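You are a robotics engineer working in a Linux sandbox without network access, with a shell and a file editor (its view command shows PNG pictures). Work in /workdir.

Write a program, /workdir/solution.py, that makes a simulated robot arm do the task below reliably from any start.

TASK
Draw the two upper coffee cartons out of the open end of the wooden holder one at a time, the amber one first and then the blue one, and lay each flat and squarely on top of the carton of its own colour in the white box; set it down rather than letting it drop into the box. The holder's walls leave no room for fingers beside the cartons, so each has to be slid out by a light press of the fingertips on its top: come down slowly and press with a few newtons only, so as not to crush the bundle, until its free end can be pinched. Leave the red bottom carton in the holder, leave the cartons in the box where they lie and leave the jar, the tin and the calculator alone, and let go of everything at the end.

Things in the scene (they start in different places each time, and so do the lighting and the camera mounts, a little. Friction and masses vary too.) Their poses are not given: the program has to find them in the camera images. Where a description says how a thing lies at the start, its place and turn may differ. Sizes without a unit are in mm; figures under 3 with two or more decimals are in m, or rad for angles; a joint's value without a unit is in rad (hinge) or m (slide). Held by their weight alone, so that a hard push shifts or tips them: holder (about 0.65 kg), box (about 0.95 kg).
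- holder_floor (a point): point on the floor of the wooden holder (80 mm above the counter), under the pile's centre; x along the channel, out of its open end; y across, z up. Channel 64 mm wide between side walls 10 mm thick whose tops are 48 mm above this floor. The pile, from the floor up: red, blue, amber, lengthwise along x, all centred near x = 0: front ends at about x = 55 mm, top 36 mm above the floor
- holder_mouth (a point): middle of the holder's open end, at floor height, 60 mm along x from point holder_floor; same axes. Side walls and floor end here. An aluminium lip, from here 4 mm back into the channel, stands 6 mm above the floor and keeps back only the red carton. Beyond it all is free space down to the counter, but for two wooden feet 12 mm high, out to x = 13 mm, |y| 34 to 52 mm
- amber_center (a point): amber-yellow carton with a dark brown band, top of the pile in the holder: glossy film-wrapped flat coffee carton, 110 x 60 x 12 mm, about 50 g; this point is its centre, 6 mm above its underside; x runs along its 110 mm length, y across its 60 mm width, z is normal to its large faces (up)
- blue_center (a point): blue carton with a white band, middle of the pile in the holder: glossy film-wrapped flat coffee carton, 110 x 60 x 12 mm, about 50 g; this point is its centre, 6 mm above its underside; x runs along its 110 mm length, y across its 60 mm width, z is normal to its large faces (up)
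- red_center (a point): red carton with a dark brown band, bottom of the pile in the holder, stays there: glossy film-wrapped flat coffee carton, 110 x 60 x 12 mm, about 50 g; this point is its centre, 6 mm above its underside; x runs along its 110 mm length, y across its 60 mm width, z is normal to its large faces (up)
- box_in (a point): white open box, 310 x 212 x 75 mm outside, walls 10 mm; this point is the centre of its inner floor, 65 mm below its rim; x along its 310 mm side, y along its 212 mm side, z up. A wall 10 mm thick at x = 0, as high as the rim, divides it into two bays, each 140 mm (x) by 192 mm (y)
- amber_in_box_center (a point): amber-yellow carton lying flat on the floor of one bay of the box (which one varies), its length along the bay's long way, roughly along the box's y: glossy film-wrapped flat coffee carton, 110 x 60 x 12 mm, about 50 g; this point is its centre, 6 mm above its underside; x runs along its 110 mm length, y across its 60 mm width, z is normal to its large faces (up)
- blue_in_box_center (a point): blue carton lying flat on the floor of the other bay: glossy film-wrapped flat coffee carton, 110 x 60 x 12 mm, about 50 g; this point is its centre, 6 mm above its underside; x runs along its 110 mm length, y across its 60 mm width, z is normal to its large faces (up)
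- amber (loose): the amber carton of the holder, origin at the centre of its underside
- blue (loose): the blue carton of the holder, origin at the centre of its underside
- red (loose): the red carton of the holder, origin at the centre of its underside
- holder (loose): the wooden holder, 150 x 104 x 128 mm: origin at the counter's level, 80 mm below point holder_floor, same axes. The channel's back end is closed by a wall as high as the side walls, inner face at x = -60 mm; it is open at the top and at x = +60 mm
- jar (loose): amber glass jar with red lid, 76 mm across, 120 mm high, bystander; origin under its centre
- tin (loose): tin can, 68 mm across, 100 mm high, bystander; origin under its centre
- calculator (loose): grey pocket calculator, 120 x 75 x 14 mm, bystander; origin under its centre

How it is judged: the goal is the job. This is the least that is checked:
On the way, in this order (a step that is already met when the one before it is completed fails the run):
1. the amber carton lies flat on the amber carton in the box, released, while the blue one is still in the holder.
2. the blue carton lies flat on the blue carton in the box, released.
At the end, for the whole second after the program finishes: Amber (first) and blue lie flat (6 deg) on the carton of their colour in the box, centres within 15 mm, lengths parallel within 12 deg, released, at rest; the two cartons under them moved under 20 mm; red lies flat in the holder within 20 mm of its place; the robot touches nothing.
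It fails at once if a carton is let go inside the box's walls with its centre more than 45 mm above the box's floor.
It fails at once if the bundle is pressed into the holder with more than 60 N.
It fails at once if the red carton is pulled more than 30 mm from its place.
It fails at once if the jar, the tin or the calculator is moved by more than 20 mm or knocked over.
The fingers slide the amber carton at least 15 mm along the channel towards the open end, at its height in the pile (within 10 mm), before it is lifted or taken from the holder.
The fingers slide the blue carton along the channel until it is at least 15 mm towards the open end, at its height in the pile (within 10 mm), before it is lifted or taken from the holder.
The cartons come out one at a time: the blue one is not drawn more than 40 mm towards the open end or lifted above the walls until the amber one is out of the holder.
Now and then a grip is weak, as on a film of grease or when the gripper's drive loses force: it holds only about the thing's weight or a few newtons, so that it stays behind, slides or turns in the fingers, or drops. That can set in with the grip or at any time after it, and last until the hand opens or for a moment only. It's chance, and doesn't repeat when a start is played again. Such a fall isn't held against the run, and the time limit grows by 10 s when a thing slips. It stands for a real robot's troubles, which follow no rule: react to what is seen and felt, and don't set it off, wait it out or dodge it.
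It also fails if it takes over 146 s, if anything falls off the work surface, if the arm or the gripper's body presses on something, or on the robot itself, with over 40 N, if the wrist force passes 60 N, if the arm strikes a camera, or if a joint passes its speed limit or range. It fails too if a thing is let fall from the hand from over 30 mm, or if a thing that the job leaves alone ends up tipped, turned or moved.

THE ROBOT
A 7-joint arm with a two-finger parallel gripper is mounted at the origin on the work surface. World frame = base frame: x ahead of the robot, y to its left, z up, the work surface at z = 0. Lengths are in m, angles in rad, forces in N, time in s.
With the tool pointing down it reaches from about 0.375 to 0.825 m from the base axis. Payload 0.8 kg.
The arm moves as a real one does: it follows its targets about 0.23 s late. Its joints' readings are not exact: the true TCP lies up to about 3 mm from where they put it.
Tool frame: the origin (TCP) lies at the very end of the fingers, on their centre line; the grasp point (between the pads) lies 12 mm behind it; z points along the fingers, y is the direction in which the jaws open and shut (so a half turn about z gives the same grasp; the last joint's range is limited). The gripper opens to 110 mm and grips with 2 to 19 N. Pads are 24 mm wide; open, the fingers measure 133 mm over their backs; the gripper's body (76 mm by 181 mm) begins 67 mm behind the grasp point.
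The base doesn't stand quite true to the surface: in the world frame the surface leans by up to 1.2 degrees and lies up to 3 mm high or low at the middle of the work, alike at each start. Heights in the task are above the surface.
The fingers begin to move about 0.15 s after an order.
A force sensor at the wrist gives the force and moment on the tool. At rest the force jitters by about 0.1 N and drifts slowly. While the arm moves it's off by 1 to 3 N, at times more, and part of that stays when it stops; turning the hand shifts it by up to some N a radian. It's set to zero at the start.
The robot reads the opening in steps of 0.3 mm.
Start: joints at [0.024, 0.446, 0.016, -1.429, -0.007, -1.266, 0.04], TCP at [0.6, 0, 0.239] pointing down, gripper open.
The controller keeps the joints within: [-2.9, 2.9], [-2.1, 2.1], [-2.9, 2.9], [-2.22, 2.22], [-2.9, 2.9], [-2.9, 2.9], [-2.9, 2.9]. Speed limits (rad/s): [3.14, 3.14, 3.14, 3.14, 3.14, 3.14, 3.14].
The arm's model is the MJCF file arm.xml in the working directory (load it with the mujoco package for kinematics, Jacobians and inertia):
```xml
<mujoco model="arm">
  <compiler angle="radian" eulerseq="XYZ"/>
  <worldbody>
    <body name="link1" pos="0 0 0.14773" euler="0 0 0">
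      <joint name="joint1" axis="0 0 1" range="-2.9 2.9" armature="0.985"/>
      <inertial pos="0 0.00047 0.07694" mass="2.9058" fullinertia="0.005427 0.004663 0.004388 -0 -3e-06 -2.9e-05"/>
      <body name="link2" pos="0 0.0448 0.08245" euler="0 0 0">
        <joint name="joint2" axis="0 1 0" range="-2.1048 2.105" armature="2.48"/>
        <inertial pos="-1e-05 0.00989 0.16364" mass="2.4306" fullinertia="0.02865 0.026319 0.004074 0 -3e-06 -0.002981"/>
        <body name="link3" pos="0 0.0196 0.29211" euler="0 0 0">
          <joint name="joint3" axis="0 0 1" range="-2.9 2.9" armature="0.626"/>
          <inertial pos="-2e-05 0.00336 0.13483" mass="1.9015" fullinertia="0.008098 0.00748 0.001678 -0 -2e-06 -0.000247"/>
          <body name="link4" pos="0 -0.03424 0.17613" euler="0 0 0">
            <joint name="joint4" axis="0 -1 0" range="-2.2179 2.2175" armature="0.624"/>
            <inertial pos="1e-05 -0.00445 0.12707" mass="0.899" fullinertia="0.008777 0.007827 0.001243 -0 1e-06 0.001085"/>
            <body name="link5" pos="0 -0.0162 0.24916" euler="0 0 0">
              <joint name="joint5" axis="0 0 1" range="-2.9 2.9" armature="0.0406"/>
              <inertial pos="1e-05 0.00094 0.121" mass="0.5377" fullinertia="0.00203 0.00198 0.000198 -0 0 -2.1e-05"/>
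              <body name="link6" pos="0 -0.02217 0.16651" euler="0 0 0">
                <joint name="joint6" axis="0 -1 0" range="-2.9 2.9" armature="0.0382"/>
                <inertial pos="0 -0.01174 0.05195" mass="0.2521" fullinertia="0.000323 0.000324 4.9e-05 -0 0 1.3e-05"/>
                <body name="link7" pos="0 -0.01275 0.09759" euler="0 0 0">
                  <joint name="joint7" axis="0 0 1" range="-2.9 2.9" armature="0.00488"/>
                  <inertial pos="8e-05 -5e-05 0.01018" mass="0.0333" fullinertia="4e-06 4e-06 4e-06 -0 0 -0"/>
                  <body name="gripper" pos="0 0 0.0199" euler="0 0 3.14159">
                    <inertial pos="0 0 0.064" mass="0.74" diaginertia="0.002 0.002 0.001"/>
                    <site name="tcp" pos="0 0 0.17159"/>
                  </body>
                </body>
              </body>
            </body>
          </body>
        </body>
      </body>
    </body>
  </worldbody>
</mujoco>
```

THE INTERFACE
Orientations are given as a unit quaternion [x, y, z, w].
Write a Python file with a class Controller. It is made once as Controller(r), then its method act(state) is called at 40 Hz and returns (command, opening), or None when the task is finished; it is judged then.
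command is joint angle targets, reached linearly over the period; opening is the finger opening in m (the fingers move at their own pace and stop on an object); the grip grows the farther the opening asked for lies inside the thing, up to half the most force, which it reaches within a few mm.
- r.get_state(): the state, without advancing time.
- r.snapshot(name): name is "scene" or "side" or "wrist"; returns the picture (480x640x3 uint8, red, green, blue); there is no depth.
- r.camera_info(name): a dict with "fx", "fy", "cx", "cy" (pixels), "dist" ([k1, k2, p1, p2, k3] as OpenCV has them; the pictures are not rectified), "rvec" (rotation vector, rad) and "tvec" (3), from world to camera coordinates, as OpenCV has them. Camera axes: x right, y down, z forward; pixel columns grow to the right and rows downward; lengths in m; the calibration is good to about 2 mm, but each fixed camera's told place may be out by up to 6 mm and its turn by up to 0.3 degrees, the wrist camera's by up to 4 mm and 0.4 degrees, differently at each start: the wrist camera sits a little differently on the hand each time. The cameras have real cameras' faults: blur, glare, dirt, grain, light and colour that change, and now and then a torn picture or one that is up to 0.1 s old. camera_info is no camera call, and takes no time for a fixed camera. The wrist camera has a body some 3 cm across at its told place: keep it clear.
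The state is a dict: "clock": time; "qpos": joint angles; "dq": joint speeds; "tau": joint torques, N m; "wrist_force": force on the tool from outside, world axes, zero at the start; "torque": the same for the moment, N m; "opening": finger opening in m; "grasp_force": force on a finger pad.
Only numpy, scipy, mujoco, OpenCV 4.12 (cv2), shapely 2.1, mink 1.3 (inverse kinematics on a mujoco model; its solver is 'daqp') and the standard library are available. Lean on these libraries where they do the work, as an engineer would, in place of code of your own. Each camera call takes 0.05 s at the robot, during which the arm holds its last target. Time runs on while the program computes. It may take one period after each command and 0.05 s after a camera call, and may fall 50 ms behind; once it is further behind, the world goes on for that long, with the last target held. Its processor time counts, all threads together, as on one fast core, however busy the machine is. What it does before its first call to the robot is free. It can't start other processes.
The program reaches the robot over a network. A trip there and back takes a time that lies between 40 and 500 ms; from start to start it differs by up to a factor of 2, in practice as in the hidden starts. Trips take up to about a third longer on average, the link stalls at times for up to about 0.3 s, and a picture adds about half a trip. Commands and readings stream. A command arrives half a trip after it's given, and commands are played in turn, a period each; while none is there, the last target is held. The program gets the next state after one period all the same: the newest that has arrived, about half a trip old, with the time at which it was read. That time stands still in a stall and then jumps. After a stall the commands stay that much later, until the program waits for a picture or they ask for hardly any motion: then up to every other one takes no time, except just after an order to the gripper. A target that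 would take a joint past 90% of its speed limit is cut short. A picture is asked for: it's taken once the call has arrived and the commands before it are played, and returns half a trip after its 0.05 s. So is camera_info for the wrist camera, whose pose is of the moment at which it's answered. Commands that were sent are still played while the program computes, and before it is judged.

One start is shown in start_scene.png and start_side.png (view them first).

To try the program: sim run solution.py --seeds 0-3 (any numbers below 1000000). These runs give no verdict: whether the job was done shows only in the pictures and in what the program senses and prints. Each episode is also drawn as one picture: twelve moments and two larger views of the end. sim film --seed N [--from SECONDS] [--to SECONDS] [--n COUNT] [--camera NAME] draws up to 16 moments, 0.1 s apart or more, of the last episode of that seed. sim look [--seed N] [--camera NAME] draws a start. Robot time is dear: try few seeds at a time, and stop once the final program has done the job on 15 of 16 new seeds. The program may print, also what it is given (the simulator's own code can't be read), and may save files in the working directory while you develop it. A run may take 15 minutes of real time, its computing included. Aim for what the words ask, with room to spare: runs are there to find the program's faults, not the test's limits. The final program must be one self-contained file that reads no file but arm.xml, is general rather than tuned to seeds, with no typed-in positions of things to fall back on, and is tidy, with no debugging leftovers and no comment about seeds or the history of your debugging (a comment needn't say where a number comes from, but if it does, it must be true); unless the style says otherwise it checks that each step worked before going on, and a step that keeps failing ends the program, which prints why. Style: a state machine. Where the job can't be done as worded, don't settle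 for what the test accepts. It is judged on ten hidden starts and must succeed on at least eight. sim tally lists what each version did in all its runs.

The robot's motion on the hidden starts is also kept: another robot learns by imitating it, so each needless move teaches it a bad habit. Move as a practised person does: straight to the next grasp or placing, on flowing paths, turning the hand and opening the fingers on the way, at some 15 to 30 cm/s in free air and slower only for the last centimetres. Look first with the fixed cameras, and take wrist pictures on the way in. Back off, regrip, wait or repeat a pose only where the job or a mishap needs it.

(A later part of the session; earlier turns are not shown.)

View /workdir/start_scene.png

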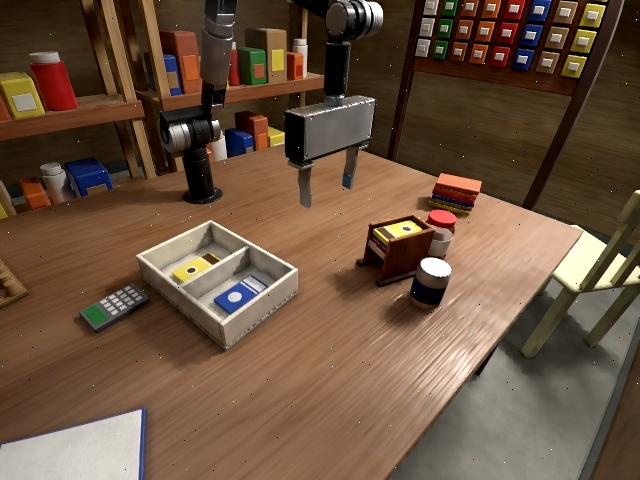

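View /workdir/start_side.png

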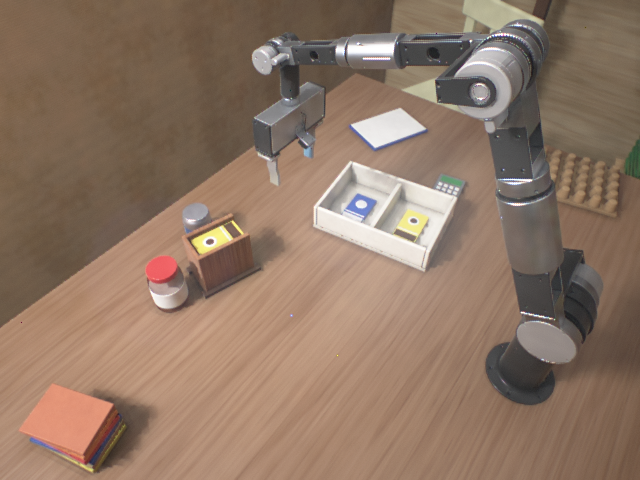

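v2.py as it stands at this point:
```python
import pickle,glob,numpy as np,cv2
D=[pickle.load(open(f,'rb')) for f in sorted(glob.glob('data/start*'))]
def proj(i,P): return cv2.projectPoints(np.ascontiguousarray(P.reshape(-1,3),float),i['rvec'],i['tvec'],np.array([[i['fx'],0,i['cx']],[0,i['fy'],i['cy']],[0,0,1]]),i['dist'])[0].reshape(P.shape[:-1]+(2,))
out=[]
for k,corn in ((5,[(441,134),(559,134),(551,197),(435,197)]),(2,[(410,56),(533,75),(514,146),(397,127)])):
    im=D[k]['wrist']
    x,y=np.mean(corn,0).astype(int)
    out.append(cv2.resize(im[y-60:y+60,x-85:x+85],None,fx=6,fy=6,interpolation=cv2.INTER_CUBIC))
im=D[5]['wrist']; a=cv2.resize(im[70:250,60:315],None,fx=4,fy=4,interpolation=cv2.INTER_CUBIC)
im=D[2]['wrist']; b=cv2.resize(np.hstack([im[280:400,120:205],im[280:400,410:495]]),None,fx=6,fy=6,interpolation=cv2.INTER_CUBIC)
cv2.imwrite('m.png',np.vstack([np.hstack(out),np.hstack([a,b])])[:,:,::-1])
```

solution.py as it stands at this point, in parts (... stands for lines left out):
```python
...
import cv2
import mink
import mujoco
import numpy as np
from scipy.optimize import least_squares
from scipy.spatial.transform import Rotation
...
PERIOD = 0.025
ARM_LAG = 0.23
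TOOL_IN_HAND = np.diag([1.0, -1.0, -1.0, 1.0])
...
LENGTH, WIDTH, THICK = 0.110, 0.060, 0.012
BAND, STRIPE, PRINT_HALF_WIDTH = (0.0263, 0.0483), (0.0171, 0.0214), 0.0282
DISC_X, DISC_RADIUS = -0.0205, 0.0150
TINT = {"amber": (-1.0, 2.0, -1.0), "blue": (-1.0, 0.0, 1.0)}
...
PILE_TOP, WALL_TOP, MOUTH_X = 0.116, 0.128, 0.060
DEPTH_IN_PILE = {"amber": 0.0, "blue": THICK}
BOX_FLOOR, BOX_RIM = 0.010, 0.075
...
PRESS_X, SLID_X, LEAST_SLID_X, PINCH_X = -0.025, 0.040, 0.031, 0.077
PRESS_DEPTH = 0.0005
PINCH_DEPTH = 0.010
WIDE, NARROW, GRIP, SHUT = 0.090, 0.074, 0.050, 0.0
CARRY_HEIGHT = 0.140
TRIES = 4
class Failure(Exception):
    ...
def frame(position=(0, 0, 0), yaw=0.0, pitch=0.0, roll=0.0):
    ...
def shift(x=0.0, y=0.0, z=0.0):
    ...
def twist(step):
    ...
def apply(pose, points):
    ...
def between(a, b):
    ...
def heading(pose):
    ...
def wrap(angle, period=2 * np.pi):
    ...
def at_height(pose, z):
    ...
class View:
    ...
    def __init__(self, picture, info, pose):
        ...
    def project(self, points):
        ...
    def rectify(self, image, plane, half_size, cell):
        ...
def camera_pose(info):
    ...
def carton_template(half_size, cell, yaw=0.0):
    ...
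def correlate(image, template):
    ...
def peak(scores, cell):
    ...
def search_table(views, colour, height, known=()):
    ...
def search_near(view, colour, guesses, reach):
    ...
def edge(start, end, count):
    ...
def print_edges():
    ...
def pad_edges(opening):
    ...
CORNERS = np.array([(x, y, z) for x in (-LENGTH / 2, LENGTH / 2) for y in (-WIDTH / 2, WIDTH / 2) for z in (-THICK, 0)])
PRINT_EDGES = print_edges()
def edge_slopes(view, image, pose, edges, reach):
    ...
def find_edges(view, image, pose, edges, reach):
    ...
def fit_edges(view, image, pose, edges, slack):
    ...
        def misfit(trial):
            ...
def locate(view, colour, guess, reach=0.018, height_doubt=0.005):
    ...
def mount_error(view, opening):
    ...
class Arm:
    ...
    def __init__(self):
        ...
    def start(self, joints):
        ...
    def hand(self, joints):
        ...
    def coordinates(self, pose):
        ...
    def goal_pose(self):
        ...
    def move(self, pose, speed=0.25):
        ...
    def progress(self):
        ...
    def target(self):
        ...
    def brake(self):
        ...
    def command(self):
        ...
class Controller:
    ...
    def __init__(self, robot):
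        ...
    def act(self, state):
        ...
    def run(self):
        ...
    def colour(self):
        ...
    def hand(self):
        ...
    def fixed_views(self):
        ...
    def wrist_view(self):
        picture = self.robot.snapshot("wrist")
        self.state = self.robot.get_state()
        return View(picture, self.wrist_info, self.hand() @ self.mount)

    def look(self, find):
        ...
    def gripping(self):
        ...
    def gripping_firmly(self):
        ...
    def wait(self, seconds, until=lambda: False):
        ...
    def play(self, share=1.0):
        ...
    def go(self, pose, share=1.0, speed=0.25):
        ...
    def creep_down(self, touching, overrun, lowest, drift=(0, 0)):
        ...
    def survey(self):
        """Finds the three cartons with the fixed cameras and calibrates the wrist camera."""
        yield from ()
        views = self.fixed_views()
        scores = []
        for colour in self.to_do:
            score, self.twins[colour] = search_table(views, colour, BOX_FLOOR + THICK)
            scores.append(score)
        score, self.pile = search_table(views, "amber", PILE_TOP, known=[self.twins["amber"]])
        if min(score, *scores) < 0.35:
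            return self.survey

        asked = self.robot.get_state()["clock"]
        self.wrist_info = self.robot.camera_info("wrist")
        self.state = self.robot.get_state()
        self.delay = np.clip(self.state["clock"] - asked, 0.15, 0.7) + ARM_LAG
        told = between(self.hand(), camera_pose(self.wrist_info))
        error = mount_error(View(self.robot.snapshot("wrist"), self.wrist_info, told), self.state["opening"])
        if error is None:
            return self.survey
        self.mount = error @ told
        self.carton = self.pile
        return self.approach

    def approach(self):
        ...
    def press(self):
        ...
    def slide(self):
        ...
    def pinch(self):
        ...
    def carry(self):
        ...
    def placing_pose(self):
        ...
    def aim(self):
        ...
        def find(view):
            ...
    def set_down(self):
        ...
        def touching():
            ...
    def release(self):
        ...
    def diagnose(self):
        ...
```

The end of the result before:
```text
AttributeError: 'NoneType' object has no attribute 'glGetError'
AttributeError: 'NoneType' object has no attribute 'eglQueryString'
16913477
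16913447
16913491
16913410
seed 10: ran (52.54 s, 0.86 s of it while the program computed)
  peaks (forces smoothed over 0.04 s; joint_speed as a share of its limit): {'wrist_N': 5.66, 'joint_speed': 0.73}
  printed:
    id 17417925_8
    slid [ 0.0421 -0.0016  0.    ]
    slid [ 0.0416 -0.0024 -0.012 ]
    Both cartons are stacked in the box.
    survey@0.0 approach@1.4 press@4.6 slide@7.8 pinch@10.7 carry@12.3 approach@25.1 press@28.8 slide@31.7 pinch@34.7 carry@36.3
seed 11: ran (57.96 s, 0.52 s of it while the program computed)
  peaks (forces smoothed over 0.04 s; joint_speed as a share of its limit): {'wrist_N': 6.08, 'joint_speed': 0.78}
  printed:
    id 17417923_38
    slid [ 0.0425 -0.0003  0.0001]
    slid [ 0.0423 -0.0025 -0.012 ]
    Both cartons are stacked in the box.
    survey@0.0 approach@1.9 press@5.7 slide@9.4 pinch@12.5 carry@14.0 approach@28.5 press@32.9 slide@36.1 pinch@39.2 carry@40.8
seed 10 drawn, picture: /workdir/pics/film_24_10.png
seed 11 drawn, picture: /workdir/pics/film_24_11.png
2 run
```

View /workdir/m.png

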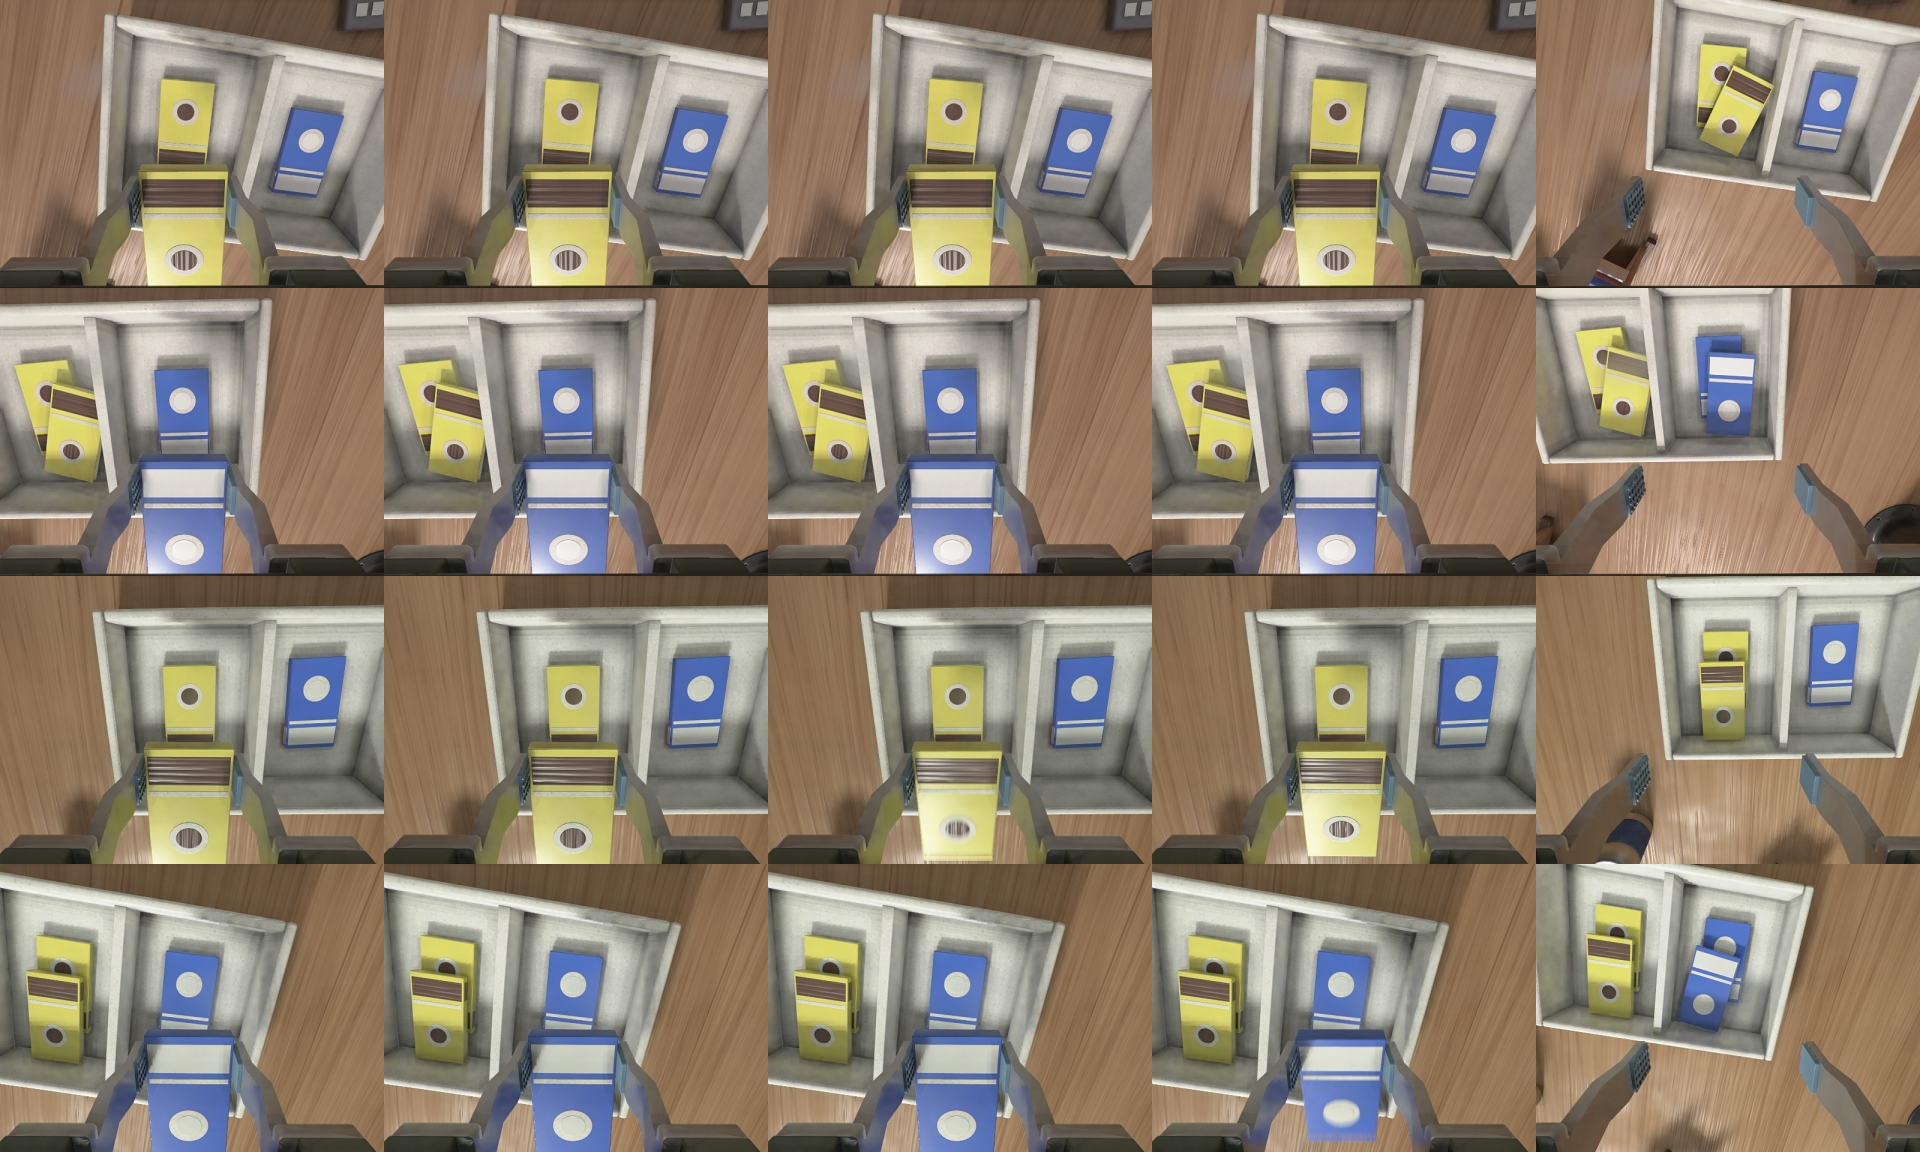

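```bash
cd /workdir; cat > replica.py <<'E'
"""Rough local stand-in for the cell: floating hand, real object physics, flat-shaded pictures."""
import numpy as np,mujoco,cv2,pickle,glob,collections,sys,io,contextlib
from scipy.spatial.transform import Rotation as R
import importlib,os
S=importlib.import_module(os.environ.get('SOL','solution'))
D0=pickle.load(open(sorted(glob.glob('data/start*'))[0],'rb'))
def box(p,s,c,extra=''): return f'<geom type="box" pos="{p[0]} {p[1]} {p[2]}" size="{s[0]} {s[1]} {s[2]}" rgba="{c} 1" {extra}/>'
WOOD='.55 .33 .2';WH='.85 .85 .83';COL={'amber':'.88 .8 .35','blue':'.28 .38 .72','red':'.7 .15 .12'}
def build(g):
    while 1:
        H=np.array([g.uniform(.41,.64),g.uniform(.09,.3),np.radians(g.uniform(-135,-78))]);B=np.array([g.uniform(.44,.62),g.uniform(-.26,-.06),g.uniform(-.3,.3)])
        from shapely import affinity as A,box as bx,Point
        pl=lambda P,a,b:A.translate(A.rotate(bx(-a,-b,a,b),P[2],use_radians=True),*P[:2])
        tin=np.array([g.uniform(.72,.78),g.uniform(.04,.16)]);jar=np.array([g.uniform(.66,.76),g.uniform(.2,.34)])
        if pl(H,.075,.052).distance(pl(B,.155,.106))>.05 and all(Point(*t).distance(pl(H,.075,.052))>.07 and Point(*t).distance(pl(B,.155,.106))>.07 for t in(tin,jar)):break
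    def body(n,p,yaw,inner): return f'<body name="{n}" pos="{p[0]} {p[1]} {p[2]}" euler="0 0 {yaw}"><freejoint/>{inner}</body>'
    def loc(P,x,y,z): return S.apply(S.frame((P[0],P[1],0),P[2]),[x,y,z])
    cart=lambda n,c,p,yaw:body(n,p,yaw,box((0,0,0),(.055,.03,.006),COL[c],f'name="{n}" mass=".05" friction=".33"'))
    x=body('holder',(*H[:2],0),H[2],''.join([box((-.005,s*.037,.064),(.065,.005,.064),WOOD,'mass=".15"')+box((-.002,s*.043,.006),(.075,.009,.006),WOOD,'mass=".05"') for s in(-1,1)])+box((-.065,0,.064),(.005,.032,.064),WOOD,'mass=".1"')+box((0,0,.075),(.06,.032,.005),WOOD,'mass=".15"')+box((.058,0,.083),(.002,.032,.003),'.6 .6 .6','mass=".01"'))
    x+=body('box',(*B[:2],0),B[2],box((0,0,.005),(.155,.106,.005),WH,'mass=".45"')+''.join(box((0,s*.101,.0425),(.155,.005,.0325),WH,'mass=".1"') for s in(-1,1))+''.join(box((s*.15,0,.0425),(.005,.096,.0325),WH,'mass=".1"') for s in(-1,0,1)))
    for i,c in enumerate(('red','blue','amber')): x+=cart(c,c,loc(H,g.uniform(-.001,.001),g.uniform(-.001,.001),.086+.012*i),H[2])
    s=g.choice([-1,1])
    for c,k in(('amber',s),('blue',-s)): x+=cart(c+'_t',c,loc(B,k*.075+g.uniform(-.006,.006),g.uniform(-.012,.012),.016),B[2]+np.pi/2+g.uniform(-.12,.12))
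    x+=body('tin',(*tin,0),0,box((0,0,.05),(.029,.029,.05),'.6 .6 .6','mass=".3"')+box((0,0,.045),(.030,.030,.028),'.2 .3 .55','mass=".01"'))
    x+=body('jar',(*jar,0),0,box((0,0,.052),(.032,.032,.052),'.8 .75 .7','mass=".4"')+box((0,0,.112),(.03,.03,.008),'.8 .15 .15','mass=".01"'))
    fing=''.join(f'<body name="f{s}" gravcomp="1"><joint name="f{s}" type="slide" axis="0 {s} 0" armature="1" damping="30"/>'+box((0,s*.0015,.012),(.011,.0015,.012),'.4 .6 .75',f'name="pad{s}" mass=".01" friction="1 .004" condim="4" priority="1" contype="2" conaffinity="1"')+box((0,s*.0055,.015),(.012,.0025,.015),'.5 .48 .46','mass=".01" friction="1" contype="2" conaffinity="1"')+box((0,s*.008,.055),(.012,.0035,.025),'.5 .48 .46','mass=".01" contype="2" conaffinity="1"')+'</body>' for s in(-1,1))
    xml=f'''<mujoco><compiler angle="radian"/><option timestep=".00125" cone="elliptic" impratio="10" integrator="implicitfast" noslip_iterations="2"/><default><geom friction=".33" solref=".005 1"/></default><worldbody>
{box((.6,0,-.02),(.5,.7,.02),'.66 .48 .36','friction=".5" name="table"')}{x}
<body name="hand" gravcomp="1" pos=".6 0 .238"><freejoint name="hand"/>{box((0,0,.115),(.038,.0905,.036),'.3 .3 .3','name="body" mass=".7" contype="2" conaffinity="1"')}{box((.0823,0,.152),(.015,.015,.015),'.3 .3 .3','name="cam" mass=".01" contype="2" conaffinity="1"')}{fing}</body></worldbody>
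<equality><joint joint1="f1" joint2="f-1" solref=".004 1"/></equality></mujoco>'''
    return mujoco.MjModel.from_xml_string(xml)
class World:
    def __init__(s,seed,slip):
        s.g=g=np.random.default_rng(seed);s.m=m=build(g);s.d=d=mujoco.MjData(m);s.arm=S.Arm();s.q=D0['s1']['qpos'].copy();s.q1=s.q.copy();s.qc=s.q.copy()
        s.told=S.between(s.arm.hand(s.q),S.camera_pose(D0['wrist_info']));s.mount=S.twist(np.r_[g.uniform(-.003,.003,3),g.uniform(-.004,.004,3)])@s.told
        s.err={c:S.twist(np.r_[g.uniform(-.005,.005,3),g.uniform(-.004,.004,3)]) for c in('scene','side')}
        s.fj=[m.joint(f'f{k}') for k in(-1,1)];s.pads=[m.geom(f'pad{k}').id for k in(-1,1)]
        for j in s.fj:d.qpos[j.qposadr]=.055
        s.oc=s.o=.11;s.n=int(g.integers(6,11));s.cq=collections.deque();s.hist=collections.deque(maxlen=s.n);s.oq=collections.deque([.11]*6)
        s.slip=slip;s.grip_t=None;s.weak=None;s.grips=0;s.events=[];s.peak=0;s.bodypeak=0;s.hb=m.body('hand').id;s.F=np.zeros(3);s.gf=0
        mujoco.mj_forward(m,d);s.start={n:s.pose(n) for n in('holder','box','red','amber_t','blue_t','tin','jar')};s.tick();s.pics=[]
    def pose(s,n):
        b=s.d.body(n);T=np.eye(4);T[:3,3]=b.xpos;T[:3,:3]=b.xmat.reshape(3,3);return T
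    def tick(s):
        m,d=s.m,s.d
        if s.cq and s.cq[0][0]<=d.time+1e-6: _,s.qc,s.oc=s.cq.popleft()
        s.oq.append(s.oc);oc=s.oq.popleft();A=s.arm.hand(s.q)
        s.q1+=(s.qc-s.q1)*.19;s.q+=(s.q1-s.q)*.19;B=s.arm.hand(s.q);v=(B[:3,3]-A[:3,3])/.025;w=R.from_matrix(B[:3,:3]@A[:3,:3].T).as_rotvec()/.025
        op=sum(d.qpos[j.qposadr[0]] for j in s.fj);held=oc<.059 and oc>.02 and abs(op-.06)<.002
        if held and s.grip_t is None: s.grip_t=d.time;s.grips+=1;s.weak=s.slip(s.g,s.grips);s.events.append((round(d.time,1),s.weak))
        if oc>.062: s.grip_t=None;s.weak=None
        lim,mu=9.5,1.
        if s.weak and s.weak[0]<d.time-s.grip_t<s.weak[0]+s.weak[1]: lim=s.weak[2];mu=s.weak[3]/2/lim
        m.geom_friction[s.pads,0]=mu;m.geom_friction[s.pads,1]=.004*mu
        hv=m.joint('hand').dofadr[0]
        for k in range(20):
            T=s.pose('hand');p=A[:3,3]+v*k*.00125;vel=d.qvel[hv:hv+3];Rm=T[:3,:3]
            d.qfrc_applied[hv:hv+3]=4000*(p-T[:3,3])+110*(v-vel)
            e=cv2.Rodrigues(A[:3,:3]@Rm.T)[0].ravel()+w*k*.00125;d.qfrc_applied[hv+3:hv+6]=Rm.T@(300*e+1.2*w)-1.2*d.qvel[hv+3:hv+6]
            op=sum(d.qpos[j.qposadr[0]] for j in s.fj)
            for j in s.fj: d.qfrc_applied[j.dofadr[0]]=np.clip(4000*(oc-op),-lim,9.5)-np.clip(100*d.qvel[j.dofadr[0]],-9,9)
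            mujoco.mj_step(m,d)
        F=np.zeros(3);gf=0;bf=0;f=np.zeros(6)
        for i in range(d.ncon):
            c=d.contact[i];h=[m.body_rootid[m.geom_bodyid[x]]==s.hb for x in c.geom]
            if h[0]!=h[1]:
                mujoco.mj_contactForce(m,d,i,f);F+=(c.frame.reshape(3,3).T@f[:3])*(1 if h[1] else -1)
                if m.geom_bodyid[c.geom[int(h[1])]]==s.hb: bf+=f[0]
                else: gf+=f[0]/2
        s.peak=max(s.peak,np.linalg.norm(F));s.bodypeak=max(s.bodypeak,bf)
        qr=s.q
        if np.linalg.norm(F)>.7:
            J=np.zeros((3,7));cfg=s.arm.measured;Jr=np.zeros((3,7));mujoco.mj_jacSite(cfg.model,cfg.data,J,Jr,0);qr=s.q+np.linalg.pinv(np.vstack([J,Jr]))@np.r_[s.pose('hand')[:3,3]-B[:3,3],0,0,0]
        s.hist.append(dict(clock=d.time,qpos=qr.copy(),wrist_force=F+s.g.normal(0,.12,3),opening=round(op/.0003)*.0003,grasp_force=gf))
    def get_state(s): return s.hist[0]
    def idle(s,n):
        for _ in range(n):s.tick()
    def camera_info(s,n):
        if n!='wrist':return D0[n+'_info']
        s.idle(2*s.n);T=np.linalg.inv(s.arm.hand(s.q)@s.told);return dict(D0['wrist_info'],dist=np.zeros(5),tvec=T[:3,3],rvec=cv2.Rodrigues(T[:3,:3])[0].ravel())
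    def snapshot(s,n):
        s.idle(s.n+2);i=D0[n+'_info'];C=s.pose('hand')@s.mount if n=='wrist' else S.camera_pose(i)@s.err[n];im=s.render(i,C);s.idle(2*s.n);s.pics.append(im);return im
    def render(s,i,C):
        u,v=np.meshgrid((np.arange(640)-i['cx'])/i['fx'],(np.arange(480)-i['cy'])/i['fy']);ray=np.float32(np.dstack([u,v,np.ones_like(u)])@C[:3,:3].T);Z=np.full((480,640),9.);im=np.full((480,640,3),.3,np.float32);m,d=s.m,s.d
        for k in range(m.ngeom):
            nm=m.geom(k).name
            if nm=='cam':continue
            Rm=d.geom_xmat[k].reshape(3,3);sz=m.geom_size[k];c=S.apply(np.linalg.inv(C),d.geom_xpos[k]+(S.CORNERS*[1/.055,1/.03,1/.006]+[0,0,1])*sz@Rm.T);w=np.s_[:,:]
            if c[:,2].min()>.005:
                p=c[:,:2]/c[:,2:]*[i['fx'],i['fy']]+[i['cx'],i['cy']];a=np.maximum(p.min(0),0).astype(int);b=np.maximum(p.max(0)+2,0).astype(int);w=np.s_[a[1]:b[1],a[0]:b[0]]
            r=ray[w]@np.float32(Rm)+1e-9;o=np.float32(Rm.T@(C[:3,3]-d.geom_xpos[k]))
            if not r.size:continue
            t1,t2=(-sz-o)/r,(sz-o)/r;lo=np.minimum(t1,t2);t=lo.max(2);hit=(t<np.maximum(t1,t2).min(2))&(t>0)&(t<Z[w]);ax=lo.argmax(2)[hit];P=o+r[hit]*t[hit,None];col=np.tile(m.geom_rgba[k,:3],(len(P),1))
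            if nm.split('_')[0] in COL:
                top=(ax==2)&(P[:,2]>0);band=(.8,.82,.8) if 'blue' in nm else(.4,.28,.25);rr=np.hypot(P[:,0]+.0205,P[:,1]);iny=abs(P[:,1])<.0282
                col[top&iny&(P[:,0]>.0263)&(P[:,0]<.0483)]=band;col[top&((iny&(P[:,0]>.0171)&(P[:,0]<.0214))|(rr<.015))]=.88;col[top&(rr<.01)]=band
            N=Rm.T[ax]*np.sign(P[np.arange(len(P)),ax])[:,None];im[w][hit]=col*(.72+.28*N@[.3,.2,.93])[:,None];Z[w][hit]=t[hit]
        return np.uint8(np.clip(cv2.GaussianBlur(im,(0,0),.7)*255+s.g.normal(0,2,im.shape),0,255))
    def run(s,C=None):
        s.c=c=(C or S.Controller)(s)
        while s.d.time<160:
            o=c.act(s.get_state())
            if o is None:break
            s.cq.append((s.d.time+s.n*.025,np.array(o[0]),o[1]));s.tick()
        s.idle(50)
    def verdict(s):
        bad=[]
        for c in('amber','blue'):
            T=S.between(s.pose(c+'_t'),s.pose(c))
            if np.hypot(*T[:2,3])>.015 or abs(T[2,3]-.012)>.003 or abs(T[2,2])<.9945 or abs(S.wrap(S.heading(T),np.pi))>.2: bad.append(c)
            elif T[2,2]<0: bad.append(c+'-facedown')
        for n,T in s.start.items():
            if np.linalg.norm(s.pose(n)[:3,3]-T[:3,3])>.015: bad.append('moved-'+n)
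        if s.peak>40 or s.bodypeak>10: bad.append('force')
        if s.d.time>146:bad.append('time')
        return bad
    def where(s,c):
        T=s.pose(c);b=S.between(s.pose('box'),T)[:3,3];h=S.between(s.pose('holder'),T)[:3,3];op=s.hist[-1]['opening']
        pl='hand' if abs(op-.06)<.002 else 'holder' if abs(h[0])<.06 and abs(h[1])<.03 and h[2]>.08 else 'box' if abs(b[0])<.15 and abs(b[1])<.1 else 'table'
        return pl,int(np.degrees(np.arcsin(T[2,0]))),int(np.degrees(np.arcsin(T[2,1]))),'up' if T[2,2]>0 else 'DOWN',int(T[2,3]*1e3)
def slip_once(which):
    def f(g,n):
        if n not in which:return None
        return (round(g.uniform(0,4.5),2),99 if g.random()<.6 else round(g.uniform(.05,.6),2),round(g.uniform(1.5,5),1),round(float(np.exp(g.uniform(np.log(.25),np.log(3)))),2))
    return f
E
cat > mc.py <<'E'
from replica import *
from multiprocessing import Pool
def one(seed):
    w=World(seed,slip_once({1}))
    class C(S.Controller):
        def release(s):
            yield
            raise S.Failure('placed')
        def diagnose(s):
            yield
            raise S.Failure('slip')
    with contextlib.redirect_stdout(io.StringIO()) as o: w.run(C)
    if seed==0: cv2.imwrite('m.png',np.vstack([np.hstack(w.pics[:3]),np.hstack(w.pics[3:6])])[:,:,::-1])
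    return seed,w.events,w.where('amber'),o.getvalue().strip().split(':')[-1],round(w.peak)
if __name__=='__main__':
    for r in Pool(4).imap(one,range(int(sys.argv[1]))):print(*r,flush=True)
E
export OMP_NUM_THREADS=1 OPENBLAS_NUM_THREADS=1; time python mc.py 8
```

```text
0 [] ('holder', 0, 0, 'up', 109)  step 'survey' keeps failing. 1359
1 [] ('holder', 0, 0, 'up', 109)  step 'survey' keeps failing. 1297
2 [] ('holder', 0, 0, 'up', 109)  step 'survey' keeps failing. 66606
3 [] ('holder', 0, 0, 'up', 109)  step 'survey' keeps failing. 8487
4 [] ('holder', 0, 0, 'up', 109)  step 'survey' keeps failing. 1454
5 [] ('table', -18, 68, 'DOWN', -269177)  step 'survey' keeps failing. 4919
6 [] ('table', -11, 52, 'DOWN', -146352)  step 'survey' keeps failing. 1344
7 [] ('holder', 0, 0, 'up', 109)  step 'survey' keeps failing. 1187
WARNING: Nan, Inf or huge value in QACC at DOF 54. The simulation is unstable. Time = 0.0525.

WARNING: Nan, Inf or huge value in QACC at DOF 54. The simulation is unstable. Time = 0.0688.

WARNING: Nan, Inf or huge value in QACC at DOF 54. The simulation is unstable. Time = 0.0538.


real	0m24.181s
user	1m11.334s
sys	0m10.334s
```

```bash
cd /workdir; sed -i 's|<freejoint name="hand"/>|<joint type="free" name="hand" armature=".08"/>|; s|Rm.T@(300\*e+1.2\*w)-1.2\*d.qvel|Rm.T@(600*e+12*w)-12*d.qvel|' replica.py; rm -f MUJOCO_LOG.TXT; export OMP_NUM_THREADS=1 OPENBLAS_NUM_THREADS=1; time python mc.py 8
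```

View /workdir/m.png

```text
0 [] ('holder', 0, 0, 'up', 109)  step 'survey' keeps failing. 0
1 [] ('holder', 0, 0, 'up', 109)  step 'survey' keeps failing. 0
2 [] ('holder', 0, 0, 'up', 109)  step 'survey' keeps failing. 0
3 [] ('holder', 0, 0, 'up', 109)  step 'survey' keeps failing. 0
4 [] ('holder', 0, 0, 'up', 109)  step 'survey' keeps failing. 0
5 [] ('holder', 0, 0, 'up', 109)  step 'survey' keeps failing. 0
6 [] ('holder', 0, 0, 'up', 109)  it is not to be seen after the slide. 4
7 [] ('holder', 0, 0, 'up', 109)  step 'survey' keeps failing. 0

real	0m23.209s
user	1m2.278s
sys	0m16.631s
```

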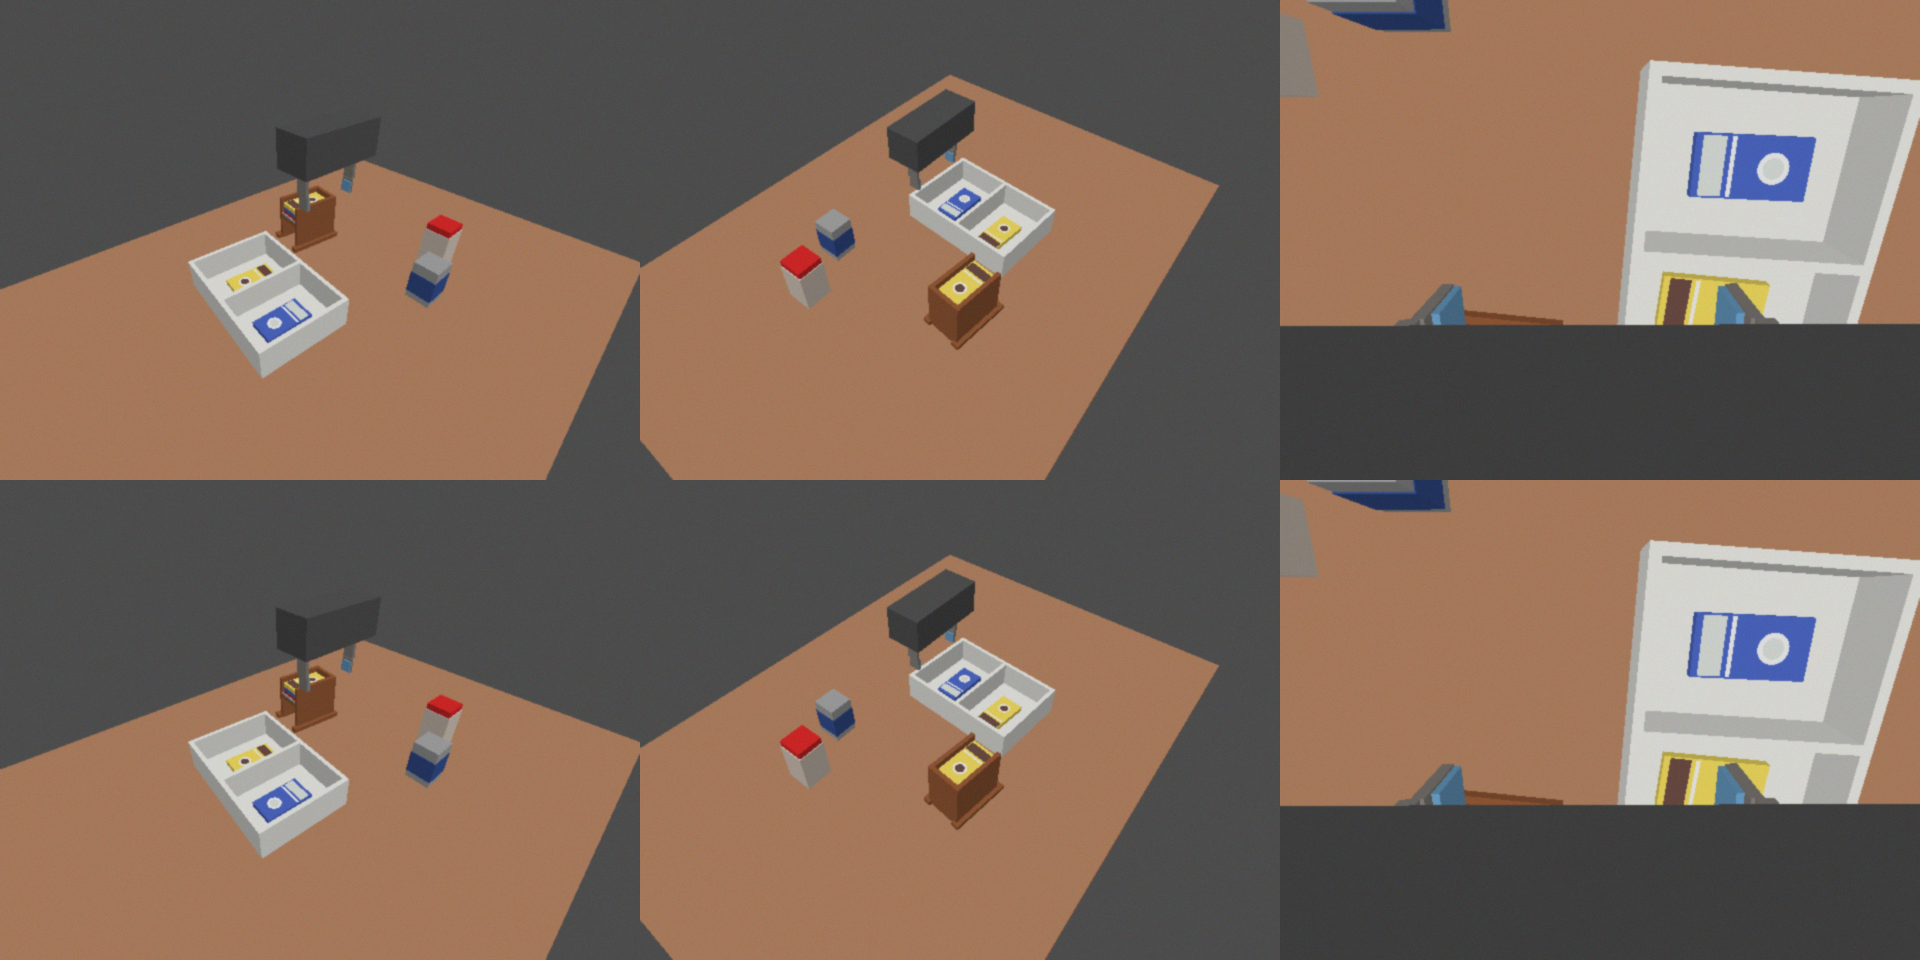

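```bash
cd /workdir; python - <<'E'
s=open('replica.py').read()
s=s.replace("if nm=='cam':continue","if nm=='cam' or (nm=='body' and i is D0['wrist_info']):continue")
s=s.replace("        s.c=c=(C or S.Controller)(s)","        S.mount_error=lambda v,o:S.shift(*s.g.normal(0,.0004,3))@s.mount@np.linalg.inv(s.told)\n        s.c=c=(C or S.Controller)(s)")
s=s.replace("im=s.render(i,C);","im=s.render(i,C);im[(465 if n=='wrist' else 480):]=20;")
open('replica.py','w').write(s)
E
export OMP_NUM_THREADS=1 OPENBLAS_NUM_THREADS=1; time python mc.py 100 > mc.txt; cat mc.txt
```

```text
0 [(12.6, (4.05, 0.11, 4.8, 0.63))] ('hand', 0, 0, 'up', 27)  placed. 15
1 [(11.4, (3.4, 99, 3.3, 0.78))] ('box', 0, 0, 'DOWN', 27)  slip. 4
2 [(14.1, (0.95, 99, 3.2, 1.77))] ('hand', 1, 0, 'up', 126)  slip. 4
3 [(11.7, (3.18, 0.52, 2.5, 0.4))] ('box', 0, 1, 'up', 27)  slip. 26
4 [(13.4, (0.84, 0.29, 4.7, 0.96))] ('hand', 1, 0, 'up', 115)  slip. 4
5 [(13.8, (3.71, 99, 3.4, 2.35))] ('hand', 0, 0, 'up', 27)  placed. 4
6 [(11.4, (1.34, 99, 4.0, 0.33))] ('table', 0, 0, 'up', 5)  slip. 5
7 [(13.6, (3.75, 99, 1.8, 0.5))] ('box', 0, 0, 'up', 26)  slip. 30
8 [(12.4, (1.71, 99, 4.3, 1.37))] ('hand', 47, 0, 'up', 110)  slip. 4
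9 [(11.9, (0.81, 0.29, 2.5, 1.31))] ('hand', 1, 0, 'up', 114)  slip. 5
10 [(10.6, (2.68, 99, 2.2, 0.63))] ('box', 31, 4, 'up', 53)  slip. 138
11 [(12.5, (2.66, 99, 2.1, 0.73))] ('box', 0, 0, 'up', 27)  slip. 5
12 [(13.2, (1.31, 99, 3.2, 1.84))] ('hand', 0, 0, 'up', 143)  slip. 4
13 [(12.1, (3.33, 99, 3.7, 0.99))] ('hand', 69, 0, 'up', 72)  placed. 85
14 [(11.5, (3.78, 99, 5.0, 0.31))] ('box', 0, 0, 'up', 27)  slip. 28
15 [(11.4, (0.49, 99, 4.7, 0.49))] ('hand', 1, 0, 'up', 111)  slip. 4
16 [(13.2, (0.62, 99, 4.9, 1.22))] ('hand', 1, 0, 'up', 111)  slip. 5
17 [(12.7, (4.2, 0.43, 3.2, 0.6))] ('hand', 0, 0, 'up', 27)  placed. 19
18 [(12.7, (2.38, 0.49, 1.9, 1.34))] ('hand', 61, 0, 'DOWN', 101)  slip. 4
19 [(12.5, (3.69, 99, 2.0, 0.36))] ('box', 0, 1, 'up', 27)  slip. 31
20 [(14.7, (0.27, 0.12, 4.0, 0.86))] ('hand', 0, 0, 'up', 113)  slip. 5
21 [(12.0, (4.4, 0.08, 3.2, 2.08))] ('hand', 0, 0, 'up', 28)  placed. 5
22 [(12.6, (2.12, 99, 3.8, 0.94))] ('hand', 85, 0, 'up', 88)  slip. 5
23 [(13.3, (1.73, 0.43, 3.1, 1.17))] ('hand', 49, 0, 'up', 107)  slip. 4
24 [(11.5, (0.44, 0.21, 4.8, 2.65))] ('hand', 0, 0, 'up', 113)  slip. 4
25 [(12.4, (3.38, 0.32, 4.2, 0.54))] ('box', 0, 0, 'up', 27)  slip. 31
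26 [(12.3, (1.25, 99, 1.5, 0.34))] ('table', 0, 0, 'up', 5)  slip. 5
27 [(10.7, (1.13, 0.21, 3.4, 0.5))] ('hand', 4, 0, 'up', 138)  slip. 4
28 [(12.2, (2.93, 99, 1.6, 1.1))] ('box', 31, 0, 'DOWN', 55)  slip. 7
29 [(13.7, (3.82, 99, 2.8, 2.59))] ('hand', 0, 0, 'up', 27)  placed. 5
30 [(12.8, (3.85, 0.35, 1.8, 2.64))] ('hand', 0, 0, 'up', 27)  placed. 6
31 [(13.4, (1.27, 99, 1.7, 1.55))] ('hand', 10, 0, 'up', 135)  slip. 4
32 [(12.5, (4.3, 99, 4.1, 2.8))] ('hand', 0, 0, 'up', 27)  placed. 4
33 [(13.3, (2.79, 99, 4.3, 0.76))] ('box', 0, 0, 'DOWN', 27)  slip. 5
34 [(13.6, (3.51, 0.54, 3.6, 0.53))] ('box', 0, 0, 'up', 27)  slip. 4
35 [(11.2, (2.2, 99, 1.6, 2.15))] ('hand', 0, 0, 'up', 143)  slip. 5
36 [(10.9, (1.3, 99, 3.3, 1.72))] ('hand', 0, 0, 'up', 142)  slip. 4
37 [(12.1, (3.24, 0.32, 3.9, 0.65))] ('box', 35, 3, 'up', 55)  slip. 90
38 [(12.6, (2.78, 99, 3.7, 0.35))] ('box', 0, 0, 'up', 27)  slip. 4
39 [(13.1, (3.89, 99, 2.9, 0.33))] ('box', 0, 0, 'up', 27)  slip. 28
40 [(11.7, (3.6, 99, 4.9, 1.53))] ('hand', 0, 0, 'up', 27)  placed. 5
41 [(14.9, (1.77, 99, 2.4, 1.42))] ('hand', 25, 0, 'up', 125)  slip. 4
42 [(12.3, (4.42, 99, 3.2, 1.57))] ('hand', 0, 0, 'up', 27)  placed. 4
43 [(11.6, (4.12, 99, 4.1, 2.8))] ('hand', 0, 0, 'up', 27)  placed. 5
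44 [(12.6, (3.94, 99, 1.7, 0.3))] ('box', 0, 0, 'up', 27)  slip. 29
45 [(13.3, (1.61, 99, 4.9, 2.15))] ('hand', 0, 0, 'up', 143)  slip. 5
46 [(11.8, (4.29, 0.39, 1.9, 1.18))] ('hand', 0, -1, 'up', 28)  placed. 9
47 [(11.6, (2.76, 0.47, 2.7, 0.33))] ('box', 0, 0, 'up', 27)  slip. 24
48 [(13.1, (1.49, 0.14, 4.5, 0.38))] ('table', 0, 0, 'up', 5)  slip. 4
49 [(11.4, (1.48, 99, 3.7, 0.3))] ('table', 50, 0, 'up', 46)  slip. 4
50 [(10.9, (3.22, 99, 2.0, 0.51))] ('box', 0, 1, 'up', 26)  slip. 29
51 [(14.0, (3.39, 0.19, 2.6, 1.7))] ('hand', 0, -2, 'up', 28)  placed. 8
52 [(12.5, (3.59, 99, 1.8, 1.97))] ('hand', 0, 0, 'up', 27)  placed. 4
53 [(13.8, (1.53, 0.17, 2.6, 0.61))] ('hand', 55, 0, 'up', 103)  slip. 5
54 [(14.0, (4.4, 99, 2.9, 0.48))] ('box', 0, 0, 'up', 26)  slip. 36
55 [(12.7, (3.24, 99, 4.3, 2.03))] ('hand', 0, 0, 'up', 27)  placed. 5
56 [(12.5, (3.56, 99, 2.1, 0.88))] ('hand', 74, 0, 'up', 73)  placed. 88
57 [(10.9, (4.24, 0.38, 2.3, 0.31))] ('box', 0, 0, 'up', 27)  slip. 30
58 [(13.8, (2.1, 99, 3.4, 0.59))] ('table', 0, 0, 'DOWN', 5)  slip. 4
59 [(11.4, (4.26, 0.44, 3.3, 0.27))] ('box', 0, 0, 'up', 26)  slip. 32
60 [(11.7, (3.22, 99, 4.1, 0.65))] ('box', 30, 2, 'up', 52)  slip. 139
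61 [(11.3, (2.87, 0.53, 3.8, 1.28))] ('hand', 83, 0, 'up', 97)  slip. 5
62 [(12.8, (0.96, 0.3, 2.8, 0.27))] ('hand', 0, 0, 'up', 127)  slip. 4
63 [(12.9, (2.62, 99, 2.7, 1.44))] ('hand', 53, 0, 'up', 108)  slip. 4
64 [(12.5, (3.91, 0.05, 4.9, 0.63))] ('hand', 0, -1, 'up', 28)  placed. 8
65 [(13.1, (3.0, 0.53, 3.4, 2.25))] ('hand', 0, -3, 'up', 29)  placed. 5
66 [(12.5, (0.7, 0.34, 4.3, 1.94))] ('hand', 0, 0, 'up', 112)  slip. 4
67 [(12.2, (1.78, 99, 3.5, 1.92))] ('hand', 0, 0, 'up', 27)  placed. 5
68 [(11.9, (3.84, 0.32, 3.7, 0.58))] ('hand', 0, 0, 'up', 27)  placed. 19
69 [(12.7, (2.04, 99, 3.9, 0.85))] ('box', 0, 0, 'DOWN', 27)  slip. 5
70 [(11.6, (0.42, 0.38, 4.2, 0.26))] ('hand', 0, 0, 'up', 110)  slip. 5
71 [(12.2, (0.76, 0.12, 3.0, 1.21))] ('hand', 1, 0, 'up', 112)  slip. 4
72 [(14.3, (1.86, 99, 4.3, 1.3))] ('hand', 86, 0, 'up', 93)  slip. 5
73 [(13.0, (3.45, 0.55, 4.6, 0.57))] ('box', 30, 8, 'up', 52)  slip. 103
74 [(11.8, (4.37, 99, 1.6, 2.18))] ('hand', 0, 0, 'up', 27)  placed. 5
75 [(14.2, (0.99, 0.5, 3.4, 0.35))] ('hand', 0, 0, 'up', 127)  slip. 5
76 [(13.0, (3.03, 99, 4.3, 1.51))] ('hand', 0, 0, 'up', 27)  placed. 4
77 [(13.2, (3.27, 99, 2.5, 0.34))] ('box', 0, 0, 'up', 26)  slip. 30
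78 [(13.8, (2.09, 99, 2.8, 0.75))] ('table', 79, 0, 'up', 55)  slip. 5
79 [(13.4, (0.07, 99, 2.2, 1.97))] ('hand', 0, 0, 'up', 110)  slip. 5
80 [(12.5, (3.43, 99, 4.7, 2.41))] ('hand', 0, 0, 'up', 27)  placed. 4
81 [(13.2, (1.29, 0.16, 3.5, 0.55))] ('hand', 3, 0, 'up', 140)  slip. 5
82 [(13.9, (2.51, 99, 3.4, 2.61))] ('hand', 0, 0, 'up', 143)  slip. 4
83 [(13.0, (1.49, 99, 2.4, 0.53))] ('table', 89, 0, 'DOWN', 54)  slip. 5
84 [(11.9, (4.3, 99, 3.3, 0.41))] ('box', 0, 0, 'up', 27)  slip. 29
85 [(12.3, (3.74, 99, 3.5, 0.29))] ('box', 0, 0, 'up', 27)  slip. 28
86 [(14.3, (2.92, 99, 2.5, 0.36))] ('box', 0, 0, 'up', 27)  slip. 5
87 [(12.5, (1.29, 0.53, 4.4, 0.28))] ('table', -45, 0, 'up', 43)  slip. 4
88 [(13.1, (2.35, 99, 4.7, 1.37))] ('hand', 68, 0, 'up', 101)  slip. 5
89 [(12.8, (3.75, 0.17, 3.9, 2.85))] ('hand', 0, 0, 'up', 27)  placed. 6
90 [(14.1, (1.44, 99, 4.2, 2.29))] ('hand', 0, 0, 'up', 143)  slip. 5
91 [(12.7, (0.28, 0.31, 2.2, 1.23))] ('hand', 0, 0, 'up', 113)  slip. 4
92 [(12.5, (2.3, 99, 1.9, 2.06))] ('hand', 0, 0, 'up', 27)  placed. 5
93 [(13.9, (2.46, 99, 2.1, 0.71))] ('box', 0, 0, 'DOWN', 27)  slip. 5
94 [(12.9, (0.47, 99, 2.9, 0.62))] ('hand', 1, 0, 'up', 111)  slip. 5
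95 [(12.5, (0.65, 99, 2.6, 0.73))] ('hand', 1, 0, 'up', 111)  slip. 4
96 [(12.6, (1.95, 0.3, 2.5, 0.74))] ('table', 58, 0, 'up', 50)  slip. 4
97 [(11.1, (3.52, 99, 4.3, 0.33))] ('box', 0, 0, 'up', 27)  slip. 31
98 [(12.3, (1.38, 99, 2.0, 2.14))] ('hand', 0, 0, 'up', 143)  slip. 4
99 [(13.2, (0.89, 99, 2.7, 2.44))] ('hand', 1, 0, 'up', 120)  slip. 5

real	4m50.536s
user	13m24.329s
sys	5m1.282s
```

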